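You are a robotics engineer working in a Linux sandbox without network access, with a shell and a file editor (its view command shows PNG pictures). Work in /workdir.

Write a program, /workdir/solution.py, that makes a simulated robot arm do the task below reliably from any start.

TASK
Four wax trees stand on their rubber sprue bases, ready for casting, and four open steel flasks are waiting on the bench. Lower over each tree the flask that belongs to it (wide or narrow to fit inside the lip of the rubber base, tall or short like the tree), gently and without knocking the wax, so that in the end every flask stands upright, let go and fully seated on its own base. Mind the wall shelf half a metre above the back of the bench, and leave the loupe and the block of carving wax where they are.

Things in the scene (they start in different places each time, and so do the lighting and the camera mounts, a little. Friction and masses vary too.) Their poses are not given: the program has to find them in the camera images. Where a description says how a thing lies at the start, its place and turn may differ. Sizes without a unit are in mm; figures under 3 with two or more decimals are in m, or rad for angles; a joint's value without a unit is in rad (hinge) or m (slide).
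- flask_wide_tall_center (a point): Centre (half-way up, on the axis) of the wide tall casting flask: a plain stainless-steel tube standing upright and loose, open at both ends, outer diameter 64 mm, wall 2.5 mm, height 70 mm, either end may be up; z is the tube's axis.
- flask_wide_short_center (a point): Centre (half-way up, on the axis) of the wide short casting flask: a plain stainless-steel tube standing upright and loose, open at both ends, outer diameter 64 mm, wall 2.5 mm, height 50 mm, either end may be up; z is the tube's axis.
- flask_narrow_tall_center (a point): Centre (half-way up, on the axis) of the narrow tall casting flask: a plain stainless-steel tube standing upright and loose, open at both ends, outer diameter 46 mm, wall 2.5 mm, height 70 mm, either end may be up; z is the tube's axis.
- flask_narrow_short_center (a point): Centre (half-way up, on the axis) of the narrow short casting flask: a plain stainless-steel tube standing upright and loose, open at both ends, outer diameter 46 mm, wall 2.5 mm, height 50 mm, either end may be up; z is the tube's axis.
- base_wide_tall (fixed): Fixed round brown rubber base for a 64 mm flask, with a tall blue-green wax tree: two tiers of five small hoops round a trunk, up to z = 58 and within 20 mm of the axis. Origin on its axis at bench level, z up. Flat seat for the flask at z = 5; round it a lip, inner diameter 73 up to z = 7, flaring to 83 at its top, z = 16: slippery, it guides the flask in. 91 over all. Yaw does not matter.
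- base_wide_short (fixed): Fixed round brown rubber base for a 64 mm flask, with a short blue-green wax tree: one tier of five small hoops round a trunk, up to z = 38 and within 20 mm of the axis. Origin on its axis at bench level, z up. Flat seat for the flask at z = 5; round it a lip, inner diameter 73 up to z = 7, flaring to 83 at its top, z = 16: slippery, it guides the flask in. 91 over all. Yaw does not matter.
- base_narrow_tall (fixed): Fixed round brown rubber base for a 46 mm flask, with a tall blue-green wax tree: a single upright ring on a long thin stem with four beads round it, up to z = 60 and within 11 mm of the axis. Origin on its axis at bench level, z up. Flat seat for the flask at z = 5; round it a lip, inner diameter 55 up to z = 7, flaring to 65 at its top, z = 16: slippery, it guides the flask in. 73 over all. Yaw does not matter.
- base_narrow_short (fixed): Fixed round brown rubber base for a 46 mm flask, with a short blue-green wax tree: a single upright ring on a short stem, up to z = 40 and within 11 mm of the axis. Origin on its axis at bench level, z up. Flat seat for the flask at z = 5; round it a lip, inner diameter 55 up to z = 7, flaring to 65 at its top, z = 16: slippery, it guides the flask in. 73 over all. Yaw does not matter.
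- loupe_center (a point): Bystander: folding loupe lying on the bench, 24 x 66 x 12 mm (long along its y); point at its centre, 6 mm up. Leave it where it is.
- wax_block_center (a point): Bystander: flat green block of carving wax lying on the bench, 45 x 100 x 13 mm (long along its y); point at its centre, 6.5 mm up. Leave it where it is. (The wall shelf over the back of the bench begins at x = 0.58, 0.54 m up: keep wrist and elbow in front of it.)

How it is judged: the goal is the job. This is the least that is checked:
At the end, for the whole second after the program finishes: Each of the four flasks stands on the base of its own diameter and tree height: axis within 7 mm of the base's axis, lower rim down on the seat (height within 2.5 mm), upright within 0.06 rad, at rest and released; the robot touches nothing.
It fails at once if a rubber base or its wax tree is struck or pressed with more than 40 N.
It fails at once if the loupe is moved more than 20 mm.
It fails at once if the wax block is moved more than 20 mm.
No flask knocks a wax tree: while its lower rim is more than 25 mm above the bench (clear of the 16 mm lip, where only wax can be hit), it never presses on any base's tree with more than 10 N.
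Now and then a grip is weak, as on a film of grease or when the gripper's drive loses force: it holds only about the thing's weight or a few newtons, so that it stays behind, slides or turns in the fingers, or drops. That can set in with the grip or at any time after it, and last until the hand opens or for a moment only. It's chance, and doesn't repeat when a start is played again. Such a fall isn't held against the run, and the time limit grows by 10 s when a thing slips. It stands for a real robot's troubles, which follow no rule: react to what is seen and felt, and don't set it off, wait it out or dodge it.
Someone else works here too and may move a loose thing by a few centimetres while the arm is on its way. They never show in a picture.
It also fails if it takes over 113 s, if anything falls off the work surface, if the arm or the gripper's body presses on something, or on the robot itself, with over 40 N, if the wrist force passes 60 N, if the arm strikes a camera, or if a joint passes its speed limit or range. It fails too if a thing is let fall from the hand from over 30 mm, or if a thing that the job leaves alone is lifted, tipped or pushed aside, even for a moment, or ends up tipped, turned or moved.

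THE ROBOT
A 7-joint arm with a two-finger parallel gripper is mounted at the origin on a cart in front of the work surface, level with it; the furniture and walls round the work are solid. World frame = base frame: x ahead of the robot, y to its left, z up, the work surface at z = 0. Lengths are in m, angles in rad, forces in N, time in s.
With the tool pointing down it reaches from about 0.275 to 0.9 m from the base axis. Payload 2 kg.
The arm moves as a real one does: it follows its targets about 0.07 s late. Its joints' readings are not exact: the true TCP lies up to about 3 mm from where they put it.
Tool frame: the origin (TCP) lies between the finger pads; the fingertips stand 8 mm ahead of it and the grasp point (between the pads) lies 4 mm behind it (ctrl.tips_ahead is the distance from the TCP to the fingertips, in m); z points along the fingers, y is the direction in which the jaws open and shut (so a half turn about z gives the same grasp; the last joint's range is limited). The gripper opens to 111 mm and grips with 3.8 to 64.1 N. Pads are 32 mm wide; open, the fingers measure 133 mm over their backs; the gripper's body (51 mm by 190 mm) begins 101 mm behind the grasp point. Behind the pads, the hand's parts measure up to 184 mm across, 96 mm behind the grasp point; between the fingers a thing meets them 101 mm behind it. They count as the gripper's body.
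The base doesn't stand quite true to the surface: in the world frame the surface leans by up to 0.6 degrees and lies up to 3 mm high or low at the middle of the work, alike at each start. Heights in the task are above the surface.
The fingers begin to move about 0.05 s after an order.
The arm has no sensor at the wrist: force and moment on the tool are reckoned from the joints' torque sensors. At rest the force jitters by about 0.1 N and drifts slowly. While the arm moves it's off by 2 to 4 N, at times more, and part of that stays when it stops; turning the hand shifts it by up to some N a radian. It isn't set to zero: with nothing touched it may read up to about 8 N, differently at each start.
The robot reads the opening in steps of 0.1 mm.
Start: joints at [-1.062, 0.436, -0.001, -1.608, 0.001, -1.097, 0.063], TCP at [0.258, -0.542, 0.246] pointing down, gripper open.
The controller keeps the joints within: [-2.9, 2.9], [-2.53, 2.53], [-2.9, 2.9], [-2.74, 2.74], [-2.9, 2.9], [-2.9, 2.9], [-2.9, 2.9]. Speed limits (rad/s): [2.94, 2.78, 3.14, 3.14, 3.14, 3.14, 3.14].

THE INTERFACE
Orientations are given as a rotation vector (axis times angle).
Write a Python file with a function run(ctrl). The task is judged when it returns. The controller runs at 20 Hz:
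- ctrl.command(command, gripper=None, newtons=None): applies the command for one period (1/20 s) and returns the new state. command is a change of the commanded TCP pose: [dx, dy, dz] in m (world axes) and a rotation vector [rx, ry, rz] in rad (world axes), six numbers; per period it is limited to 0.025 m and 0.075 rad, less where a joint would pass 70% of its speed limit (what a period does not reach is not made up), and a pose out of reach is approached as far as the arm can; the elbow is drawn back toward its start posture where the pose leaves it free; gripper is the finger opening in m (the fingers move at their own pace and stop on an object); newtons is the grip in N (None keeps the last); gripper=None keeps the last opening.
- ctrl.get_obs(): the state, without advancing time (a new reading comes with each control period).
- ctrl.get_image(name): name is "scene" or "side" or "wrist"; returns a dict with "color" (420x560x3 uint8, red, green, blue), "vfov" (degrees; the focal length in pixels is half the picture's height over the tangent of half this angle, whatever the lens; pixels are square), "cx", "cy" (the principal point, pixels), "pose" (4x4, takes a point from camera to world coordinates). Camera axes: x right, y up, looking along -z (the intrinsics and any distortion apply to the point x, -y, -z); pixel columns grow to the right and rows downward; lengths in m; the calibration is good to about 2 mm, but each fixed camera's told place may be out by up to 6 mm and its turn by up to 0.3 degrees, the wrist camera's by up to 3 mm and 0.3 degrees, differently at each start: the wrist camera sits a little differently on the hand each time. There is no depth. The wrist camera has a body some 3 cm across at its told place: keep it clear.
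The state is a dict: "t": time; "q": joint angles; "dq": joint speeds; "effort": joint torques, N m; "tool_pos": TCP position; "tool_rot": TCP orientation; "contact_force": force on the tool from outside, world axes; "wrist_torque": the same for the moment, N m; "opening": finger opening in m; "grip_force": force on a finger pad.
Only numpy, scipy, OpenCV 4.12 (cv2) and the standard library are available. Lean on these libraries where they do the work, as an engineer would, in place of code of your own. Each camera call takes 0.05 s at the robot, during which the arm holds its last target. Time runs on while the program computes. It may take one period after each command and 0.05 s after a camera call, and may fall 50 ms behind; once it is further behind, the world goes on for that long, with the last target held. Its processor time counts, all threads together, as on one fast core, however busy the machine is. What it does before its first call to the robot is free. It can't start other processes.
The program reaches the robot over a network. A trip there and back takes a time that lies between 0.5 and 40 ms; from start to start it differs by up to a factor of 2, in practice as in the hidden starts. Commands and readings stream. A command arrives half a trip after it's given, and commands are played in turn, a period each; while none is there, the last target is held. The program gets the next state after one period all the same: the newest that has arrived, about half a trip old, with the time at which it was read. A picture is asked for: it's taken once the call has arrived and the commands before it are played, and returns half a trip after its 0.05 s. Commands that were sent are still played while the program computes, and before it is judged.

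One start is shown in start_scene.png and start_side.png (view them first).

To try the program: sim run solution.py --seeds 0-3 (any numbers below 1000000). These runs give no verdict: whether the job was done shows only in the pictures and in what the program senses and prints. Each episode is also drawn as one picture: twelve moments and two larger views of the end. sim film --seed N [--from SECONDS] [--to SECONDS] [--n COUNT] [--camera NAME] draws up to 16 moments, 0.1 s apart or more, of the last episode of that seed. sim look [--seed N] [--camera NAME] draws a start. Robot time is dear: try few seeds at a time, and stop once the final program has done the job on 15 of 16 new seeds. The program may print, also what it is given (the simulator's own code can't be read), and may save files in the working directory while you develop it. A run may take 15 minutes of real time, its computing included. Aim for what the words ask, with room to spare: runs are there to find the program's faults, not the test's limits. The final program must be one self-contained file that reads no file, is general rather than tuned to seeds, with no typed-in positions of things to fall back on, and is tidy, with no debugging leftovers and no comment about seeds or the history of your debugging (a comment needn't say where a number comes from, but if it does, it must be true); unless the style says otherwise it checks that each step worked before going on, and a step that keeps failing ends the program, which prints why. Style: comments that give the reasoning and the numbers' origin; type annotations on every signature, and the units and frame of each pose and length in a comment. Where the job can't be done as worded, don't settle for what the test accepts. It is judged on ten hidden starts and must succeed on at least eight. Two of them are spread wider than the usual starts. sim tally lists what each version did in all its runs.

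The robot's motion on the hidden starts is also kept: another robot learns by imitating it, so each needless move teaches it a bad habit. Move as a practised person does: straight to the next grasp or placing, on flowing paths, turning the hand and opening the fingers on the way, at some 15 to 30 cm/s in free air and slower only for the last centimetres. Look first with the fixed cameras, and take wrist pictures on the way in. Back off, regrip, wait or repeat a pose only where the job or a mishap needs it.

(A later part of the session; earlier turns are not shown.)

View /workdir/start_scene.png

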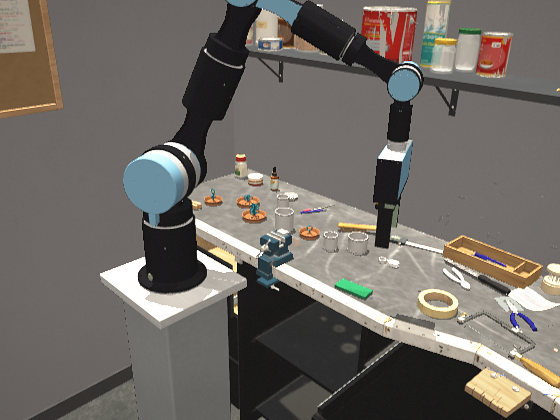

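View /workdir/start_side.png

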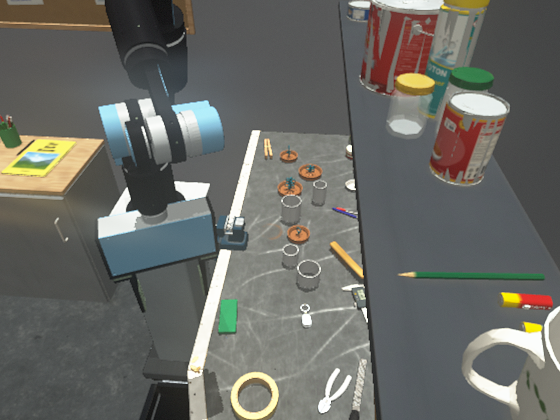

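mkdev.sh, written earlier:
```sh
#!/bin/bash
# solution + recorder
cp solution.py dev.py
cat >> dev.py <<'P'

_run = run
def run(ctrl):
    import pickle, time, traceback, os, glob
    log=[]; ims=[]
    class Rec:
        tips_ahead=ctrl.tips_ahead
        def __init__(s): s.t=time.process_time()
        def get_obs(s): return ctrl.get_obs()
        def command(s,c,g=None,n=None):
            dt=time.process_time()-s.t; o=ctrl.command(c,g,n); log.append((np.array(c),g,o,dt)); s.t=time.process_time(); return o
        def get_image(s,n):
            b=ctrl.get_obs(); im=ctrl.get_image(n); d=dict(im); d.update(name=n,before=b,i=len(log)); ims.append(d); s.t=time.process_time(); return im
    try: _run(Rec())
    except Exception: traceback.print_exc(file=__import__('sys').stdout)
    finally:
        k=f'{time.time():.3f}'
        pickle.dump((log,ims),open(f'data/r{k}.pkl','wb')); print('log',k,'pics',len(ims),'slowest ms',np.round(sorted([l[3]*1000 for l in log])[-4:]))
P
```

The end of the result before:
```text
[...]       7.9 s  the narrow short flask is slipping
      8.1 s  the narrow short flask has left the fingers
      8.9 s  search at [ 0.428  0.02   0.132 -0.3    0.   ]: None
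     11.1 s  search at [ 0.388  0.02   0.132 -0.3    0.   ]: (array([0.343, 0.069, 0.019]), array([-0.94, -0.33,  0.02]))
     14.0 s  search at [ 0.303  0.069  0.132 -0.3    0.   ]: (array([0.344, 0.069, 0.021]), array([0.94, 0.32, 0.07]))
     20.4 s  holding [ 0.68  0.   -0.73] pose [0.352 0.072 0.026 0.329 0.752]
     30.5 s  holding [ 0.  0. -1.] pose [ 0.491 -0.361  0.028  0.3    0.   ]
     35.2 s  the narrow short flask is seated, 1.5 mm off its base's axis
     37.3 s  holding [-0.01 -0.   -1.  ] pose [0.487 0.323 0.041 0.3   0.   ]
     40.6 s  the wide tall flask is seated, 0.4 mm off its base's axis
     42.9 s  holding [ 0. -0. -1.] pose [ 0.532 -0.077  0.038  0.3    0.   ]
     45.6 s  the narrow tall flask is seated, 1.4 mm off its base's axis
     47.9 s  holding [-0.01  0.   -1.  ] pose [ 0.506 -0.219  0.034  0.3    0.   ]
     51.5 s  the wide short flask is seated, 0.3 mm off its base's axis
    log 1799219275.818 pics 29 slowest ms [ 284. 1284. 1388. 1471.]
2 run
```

```bash
cd /workdir && awk 'length>120' solution.py; md5sum solution.py; sim run solution.py --seeds 200-203 | tee f1.txt
```

```text
a00348dcfe778924561abf1b15b40ad3  solution.py
seed 200: ran (28.42 s, 0.28 s of it while the program computed)
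  peaks (forces smoothed over 0.04 s; joint_speed as a share of its limit): {'wrist_N': 7.18, 'joint_speed': 0.2}
  printed:
      6.1 s  the wide tall flask is seated, 1.0 mm off its base's axis
      8.9 s  the narrow tall flask is slipping
     15.0 s  the narrow tall flask is seated, 0.8 mm off its base's axis
     20.5 s  the wide short flask is seated, 0.9 mm off its base's axis
     26.4 s  the narrow short flask is seated, 1.2 mm off its base's axis
seed 201: ran (26.85 s, 0.29 s of it while the program computed)
  peaks (forces smoothed over 0.04 s; joint_speed as a share of its limit): {'wrist_N': 8.1, 'joint_speed': 0.23}
  printed:
      6.6 s  the wide tall flask is seated, 1.1 mm off its base's axis
     12.6 s  the wide short flask is seated, 0.9 mm off its base's axis
     17.7 s  the narrow tall flask is seated, 1.3 mm off its base's axis
     24.8 s  the narrow short flask is seated, 1.3 mm off its base's axis
seed 202: ran (28.17 s, 0.29 s of it while the program computed)
  peaks (forces smoothed over 0.04 s; joint_speed as a share of its limit): {'wrist_N': 8.19, 'joint_speed': 0.24}
  printed:
      7.7 s  the narrow tall flask is seated, 1.2 mm off its base's axis
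     12.8 s  the wide short flask is seated, 1.0 mm off its base's axis
     18.9 s  the narrow short flask is seated, 1.0 mm off its base's axis
     26.1 s  the wide tall flask is seated, 1.3 mm off its base's axis
seed 203: ran (29.91 s, 0.32 s of it while the program computed)
  peaks (forces smoothed over 0.04 s; joint_speed as a share of its limit): {'wrist_N': 7.58, 'joint_speed': 0.22}; upsets: ['flask_wide_tall was moved 23 mm at 6.6 s']
  printed:
      7.9 s  the narrow short flask is seated, 0.9 mm off its base's axis
     11.5 s  the narrow tall flask is slipping
     14.6 s  the narrow tall flask is seated, 1.5 mm off its base's axis
     20.2 s  the wide short flask is seated, 0.7 mm off its base's axis
     27.9 s  the wide tall flask is seated, 0.8 mm off its base's axis
seed 200 drawn, picture: /workdir/pics/film_62_200.png
seed 201 drawn, picture: /workdir/pics/film_62_201.png
seed 202 drawn, picture: /workdir/pics/film_62_202.png
seed 203 drawn, picture: /workdir/pics/film_62_203.png
4 run
```

```bash
cd /workdir && sim run solution.py --seeds 204-207 | tee f2.txt | grep -v drawn; sim run solution.py --seeds 208-211 | tee f3.txt | grep -v drawn
```

```text
seed 204: ran (26.74 s, 0.3 s of it while the program computed)
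  peaks (forces smoothed over 0.04 s; joint_speed as a share of its limit): {'wrist_N': 8.59, 'joint_speed': 0.21}
  printed:
      6.3 s  the wide tall flask is seated, 0.7 mm off its base's axis
     11.2 s  the narrow short flask is seated, 1.1 mm off its base's axis
     18.1 s  the wide short flask is seated, 0.7 mm off its base's axis
     24.7 s  the narrow tall flask is seated, 0.7 mm off its base's axis
seed 205: ran (25.57 s, 0.33 s of it while the program computed)
  peaks (forces smoothed over 0.04 s; joint_speed as a share of its limit): {'wrist_N': 8.12, 'joint_speed': 0.23}; upsets: ['flask_wide_tall was moved 21 mm at 7.8 s']
  printed:
      6.5 s  the narrow tall flask is seated, 0.8 mm off its base's axis
     12.9 s  the narrow short flask is seated, 1.2 mm off its base's axis
     18.4 s  the wide tall flask is seated, 0.6 mm off its base's axis
     23.5 s  the wide short flask is seated, 1.0 mm off its base's axis
seed 206: ran (30.28 s, 0.29 s of it while the program computed)
  peaks (forces smoothed over 0.04 s; joint_speed as a share of its limit): {'wrist_N': 8.31, 'joint_speed': 0.21}; upsets: ['flask_wide_tall was moved 22 mm at 5.5 s']
  printed:
      3.0 s  the wide short flask is slipping
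      9.2 s  the wide short flask is seated, 0.8 mm off its base's axis
     15.7 s  the narrow tall flask is seated, 1.3 mm off its base's axis
     21.7 s  the wide tall flask is seated, 1.0 mm off its base's axis
     28.2 s  the narrow short flask is seated, 1.2 mm off its base's axis
seed 207: ran (26.92 s, 0.33 s of it while the program computed)
  peaks (forces smoothed over 0.04 s; joint_speed as a share of its limit): {'wrist_N': 8.38, 'joint_speed': 0.21}; upsets: ['flask_wide_tall was moved 16 mm at 5.9 s']
  printed:
      7.7 s  the wide short flask is seated, 0.9 mm off its base's axis
     13.8 s  the wide tall flask is seated, 1.1 mm off its base's axis
     19.4 s  the narrow short flask is seated, 1.7 mm off its base's axis
     24.9 s  the narrow tall flask is seated, 1.2 mm off its base's axis
4 run
seed 208: ran (24.46 s, 0.32 s of it while the program computed)
  peaks (forces smoothed over 0.04 s; joint_speed as a share of its limit): {'wrist_N': 8.6, 'joint_speed': 0.19}
  printed:
      5.8 s  the wide short flask is seated, 1.1 mm off its base's axis
     11.3 s  the wide tall flask is seated, 1.6 mm off its base's axis
     17.6 s  the narrow short flask is seated, 1.1 mm off its base's axis
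     22.5 s  the narrow tall flask is seated, 1.4 mm off its base's axis
seed 209: ran (25.81 s, 0.3 s of it while the program computed)
  peaks (forces smoothed over 0.04 s; joint_speed as a share of its limit): {'wrist_N': 7.57, 'joint_speed': 0.22}
  printed:
      6.2 s  the wide short flask is seated, 1.2 mm off its base's axis
     12.0 s  the narrow short flask is seated, 1.7 mm off its base's axis
     17.8 s  the narrow tall flask is seated, 1.5 mm off its base's axis
     23.8 s  the wide tall flask is seated, 1.3 mm off its base's axis
seed 210: ran (31.05 s, 0.3 s of it while the program computed)
  peaks (forces smoothed over 0.04 s; joint_speed as a share of its limit): {'wrist_N': 8.83, 'joint_speed': 0.24}; upsets: ['flask_wide_tall was moved 23 mm at 2.4 s']
  printed:
      7.3 s  the narrow short flask is seated, 1.5 mm off its base's axis
     14.7 s  the wide tall flask is seated, 2.1 mm off its base's axis
     17.3 s  the wide short flask is slipping
     21.8 s  the wide short flask is seated, 0.8 mm off its base's axis
     29.0 s  the narrow tall flask is seated, 1.6 mm off its base's axis
seed 211: ran (25.71 s, 0.32 s of it while the program computed)
  peaks (forces smoothed over 0.04 s; joint_speed as a share of its limit): {'wrist_N': 8.45, 'joint_speed': 0.22}; upsets: ['flask_wide_tall was moved 22 mm at 1.4 s']
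  printed:
      5.7 s  the narrow tall flask is seated, 1.4 mm off its base's axis
     12.1 s  the wide tall flask is seated, 0.6 mm off its base's axis
     18.1 s  the narrow short flask is seated, 1.0 mm off its base's axis
     23.6 s  the wide short flask is seated, 0.9 mm off its base's axis
4 run
```

```bash
cd /workdir && sim run solution.py --seeds 212-215 | tee f4.txt | grep -v drawn; cat > verify.py <<'P'
import re,subprocess,cv2,numpy as np
txt=''.join(open(f'f{i}.txt').read() for i in (1,2,3,4))
tiles=[];ends=[]
for m in re.finditer(r'seed (\d+): (.*?)(?=\nseed )',txt,re.S):
    s=m[1];ev=re.findall(r'([\d.]+) s  the (\w+) (\w+) flask is seated',m[2])
    first=sorted([next(e for e in ev if e[1]==w) for w in ('wide','narrow')],key=lambda e:float(e[0]))
    out=subprocess.run(f'sim film --seed {s} --from {first[0][0]} --to {first[1][0]} --n 2 --camera wrist',shell=True,capture_output=True,text=True).stdout
    im=cv2.imread(out.split()[-1]);h,w=im.shape[:2];w//=2
    for j,e in enumerate(first):
        c=im[int(h*.36):int(h*.75),j*w+int(w*.33):j*w+int(w*.67)];c=cv2.resize(c,(230,200));c=cv2.convertScaleAbs(c,alpha=1.5)
        cv2.putText(c,f'{s} {e[1]} {e[2]}',(2,14),0,.5,(0,255,255),1);tiles.append(c)
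    e=cv2.imread(re.search(rf'seed {s} drawn, picture: (\S+)',txt)[1])[675+130:675+400,600+200:600+420]
    e=cv2.convertScaleAbs(cv2.resize(e,None,fx=1.5,fy=1.5,interpolation=cv2.INTER_CUBIC),alpha=1.4);cv2.putText(e,s,(2,14),0,.5,(0,255,255),1);ends.append(e)
cv2.imwrite('m0.png',np.vstack([np.hstack(tiles[i:i+8]) for i in range(0,32,8)]))
cv2.imwrite('m1.png',np.vstack([np.hstack(ends[i:i+4]) for i in range(0,16,4)]))
P
python3 verify.py; sim tally | tail -12
```

View /workdir/m0.png

View /workdir/m1.png

```text
seed 212: ran (27.81 s, 0.31 s of it while the program computed)
  peaks (forces smoothed over 0.04 s; joint_speed as a share of its limit): {'wrist_N': 8.13, 'joint_speed': 0.22}
  printed:
      6.5 s  the narrow short flask is seated, 1.3 mm off its base's axis
     12.2 s  the narrow tall flask is seated, 4.0 mm off its base's axis
     17.5 s  the wide short flask is seated, 0.9 mm off its base's axis
     25.8 s  the wide tall flask is seated, 0.9 mm off its base's axis
seed 213: ran (27.24 s, 0.3 s of it while the program computed)
  peaks (forces smoothed over 0.04 s; joint_speed as a share of its limit): {'wrist_N': 8.42, 'joint_speed': 0.22}
  printed:
      6.2 s  the narrow tall flask is seated, 1.0 mm off its base's axis
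     13.6 s  the wide short flask is seated, 1.4 mm off its base's axis
     19.1 s  the wide tall flask is seated, 1.1 mm off its base's axis
     25.2 s  the narrow short flask is seated, 0.4 mm off its base's axis
seed 214: ran (25.93 s, 0.29 s of it while the program computed)
  peaks (forces smoothed over 0.04 s; joint_speed as a share of its limit): {'wrist_N': 8.53, 'joint_speed': 0.29}; upsets: ['flask_wide_tall was moved 24 mm at 5.7 s']
  printed:
      6.6 s  the narrow short flask is seated, 1.1 mm off its base's axis
     13.0 s  the wide tall flask is seated, 1.1 mm off its base's axis
     19.0 s  the wide short flask is seated, 1.3 mm off its base's axis
     23.9 s  the narrow tall flask is seated, 1.6 mm off its base's axis
seed 215: ran (29.14 s, 0.3 s of it while the program computed)
  peaks (forces smoothed over 0.04 s; joint_speed as a share of its limit): {'wrist_N': 8.35, 'joint_speed': 0.22}; upsets: ['flask_wide_tall was moved 25 mm at 1.4 s']
  printed:
      3.6 s  the wide short flask is slipping
      7.2 s  the wide short flask is seated, 1.1 mm off its base's axis
     15.0 s  the narrow short flask is seated, 0.6 mm off its base's axis
     20.6 s  the narrow tall flask is seated, 1.4 mm off its base's axis
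     27.1 s  the wide tall flask is seated, 1.2 mm off its base's axis
4 run
version 6, dev.py: 4 runs, on seeds 6,8-10; peak wrist force 9 N, highest fall 681 mm, largest shift of a thing to be left alone 0 mm
version 7, dev.py: 8 runs, on seeds 11-18; peak wrist force 40 N, highest fall 0 mm, largest shift of a thing to be left alone 0 mm
version 8, dev.py: 4 runs, on seeds 11,15,20,25; peak wrist force 9 N, highest fall 0 mm, largest shift of a thing to be left alone 0 mm
version 9, dev.py: 4 runs, on seeds 6,8-10; peak wrist force 8 N, highest fall 61 mm, largest shift of a thing to be left alone 25 mm
version 10, dev.py: 2 runs, on seeds 8-9; peak wrist force 18 N, highest fall 62 mm, largest shift of a thing to be left alone 0 mm
version 11, dev.py: 4 runs, on seeds 9,20,30-31; peak wrist force 9 N, highest fall 66 mm, largest shift of a thing to be left alone 0 mm
version 12, dev.py: 8 runs, on seeds 40-47; peak wrist force 9 N, highest fall 0 mm, largest shift of a thing to be left alone 0 mm
version 13, solution.py: 4 runs, on seeds 100-103; peak wrist force 8 N, highest fall 0 mm, largest shift of a thing to be left alone 0 mm
version 14, dev.py: 2 runs, on seeds 50-51; peak wrist force 8 N, highest fall 65 mm, largest shift of a thing to be left alone 0 mm
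version 15, dev.py: 3 runs, on seeds 52-54; peak wrist force 20 N, highest fall 82 mm, largest shift of a thing to be left alone 0 mm
version 16, dev.py: 2 runs, on seeds 52,54; peak wrist force 8 N, highest fall 71 mm, largest shift of a thing to be left alone 0 mm
version 17, solution.py as it stands: 16 runs, on seeds 200-215; peak wrist force 9 N, highest fall 0 mm, largest shift of a thing to be left alone 0 mm
```

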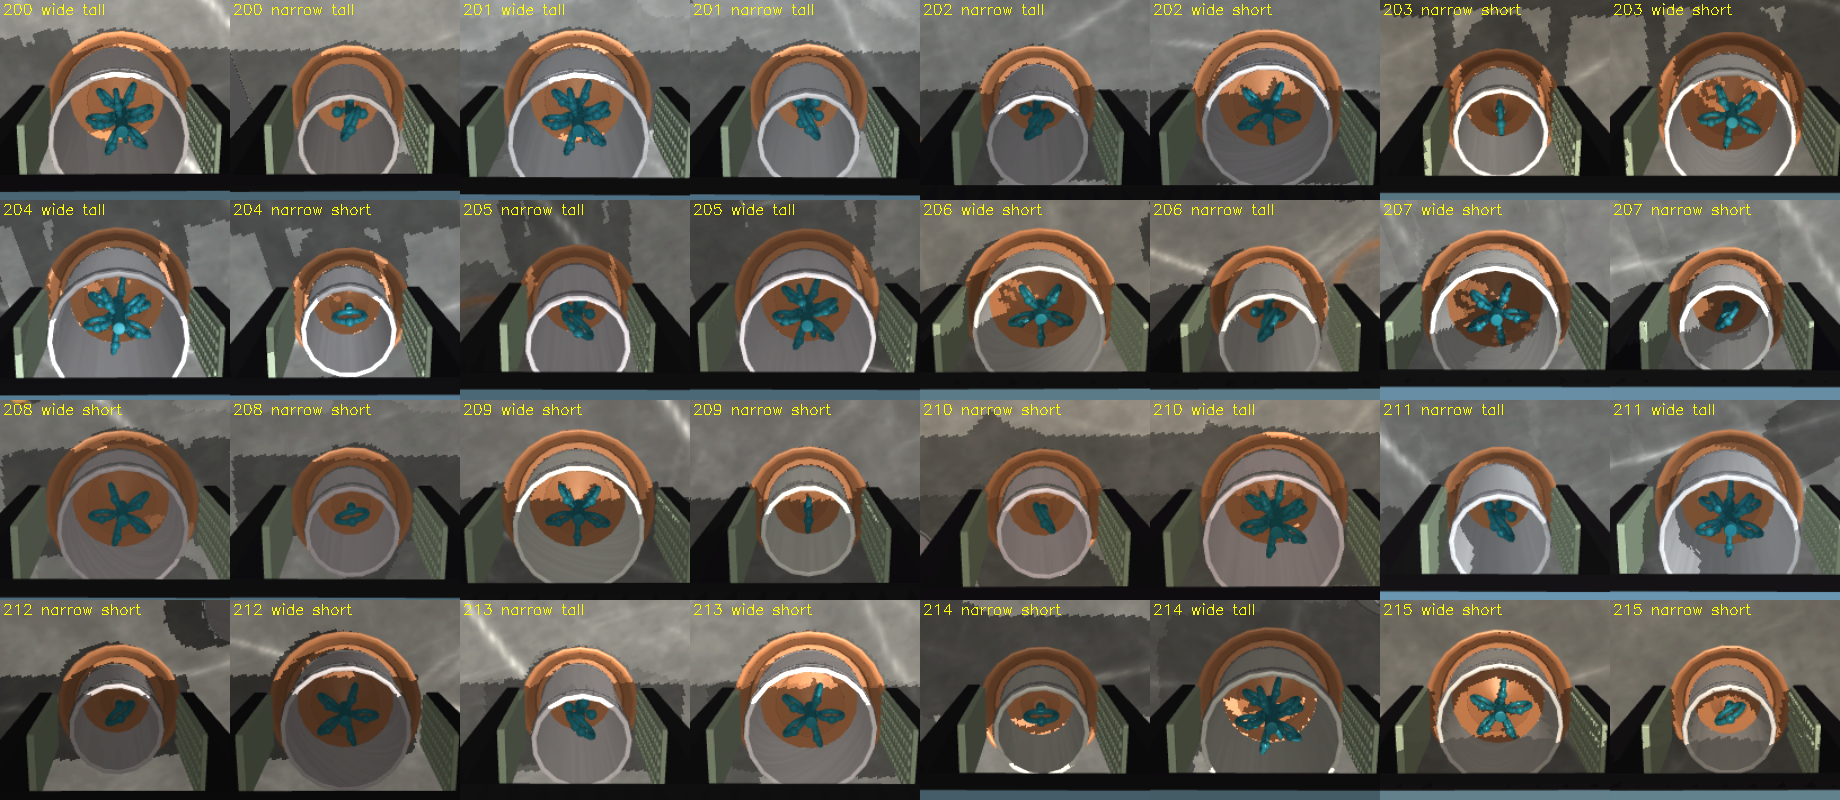

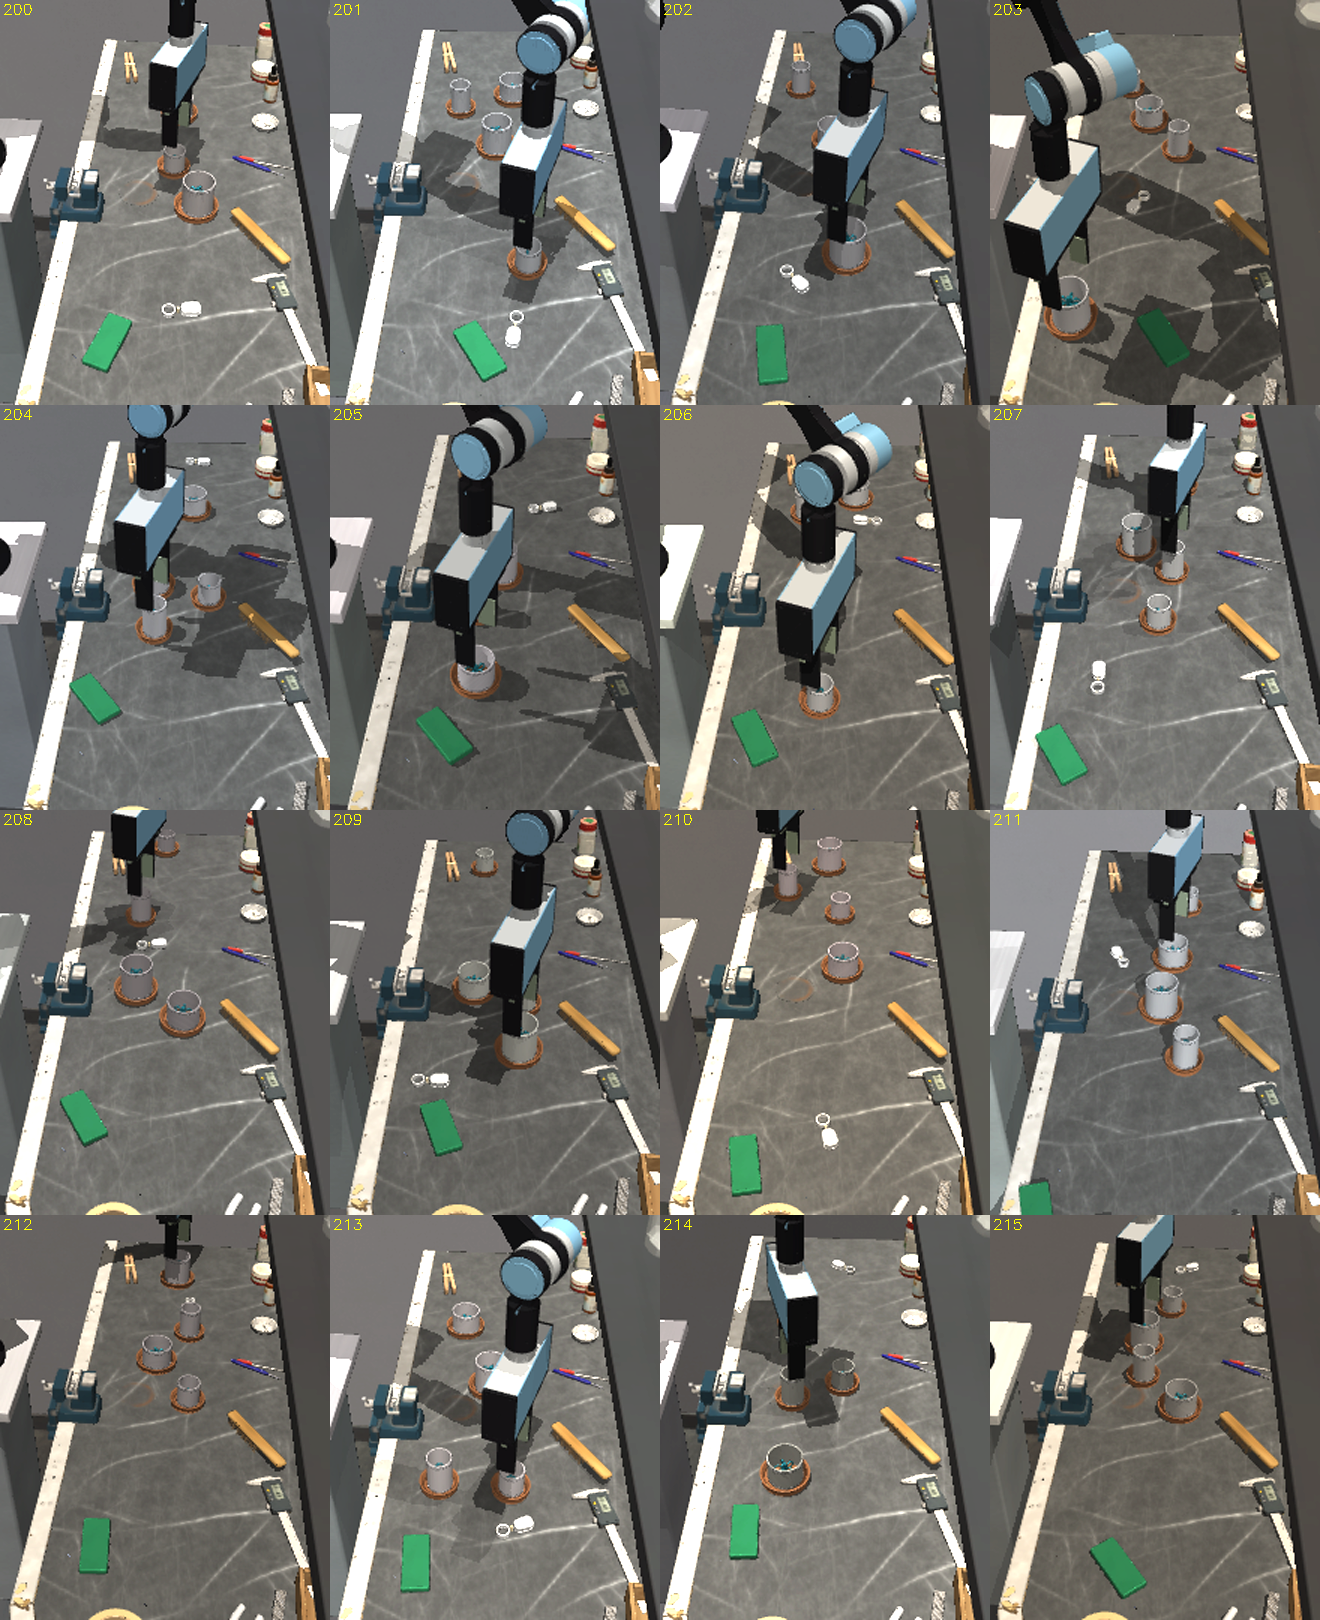

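```bash
cd /workdir && sim film --seed 212 --from 10.9 --to 13 --n 8 --camera wrist | tee p.txt; cp $(awk '{print $NF}' p.txt) m0.png
```

View /workdir/m0.png

```text
picture: /workdir/pics/part_18_212.png
```

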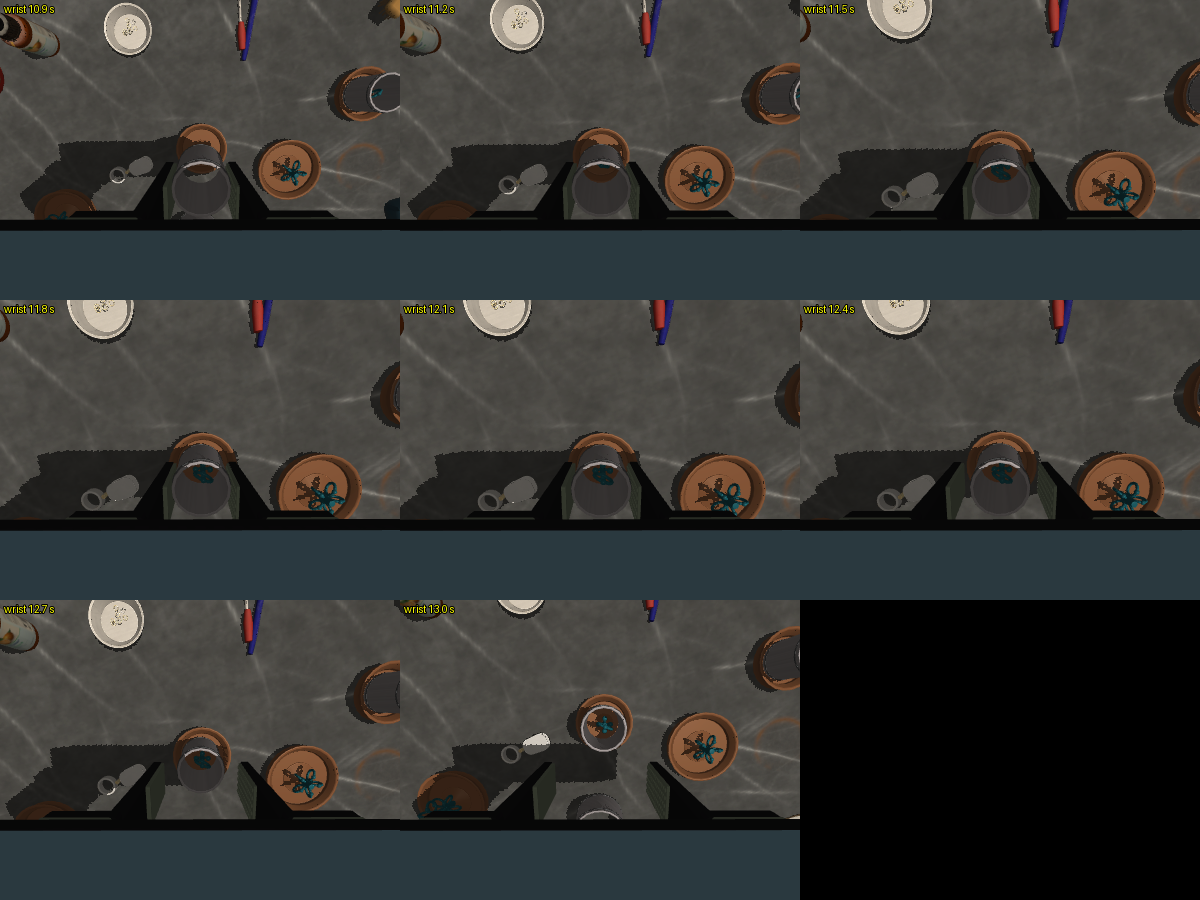

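```bash
cd /workdir && rm -rf t[0-9]*.py m[0-9].png ba.py kin.py vis.py probe.py show.py sheet.py verify.py mkposes.py mkdev.sh dev.py old_v9.py with_dbg.py final_a.py f[1-4].txt p.txt data looks __pycache__; md5sum solution.py; ls; sim tally | tail -1
```

```text
a00348dcfe778924561abf1b15b40ad3  solution.py
pics
solution.py
start_scene.png
start_side.png
version 17, solution.py as it stands: 16 runs, on seeds 200-215; peak wrist force 9 N, highest fall 0 mm, largest shift of a thing to be left alone 0 mm
```

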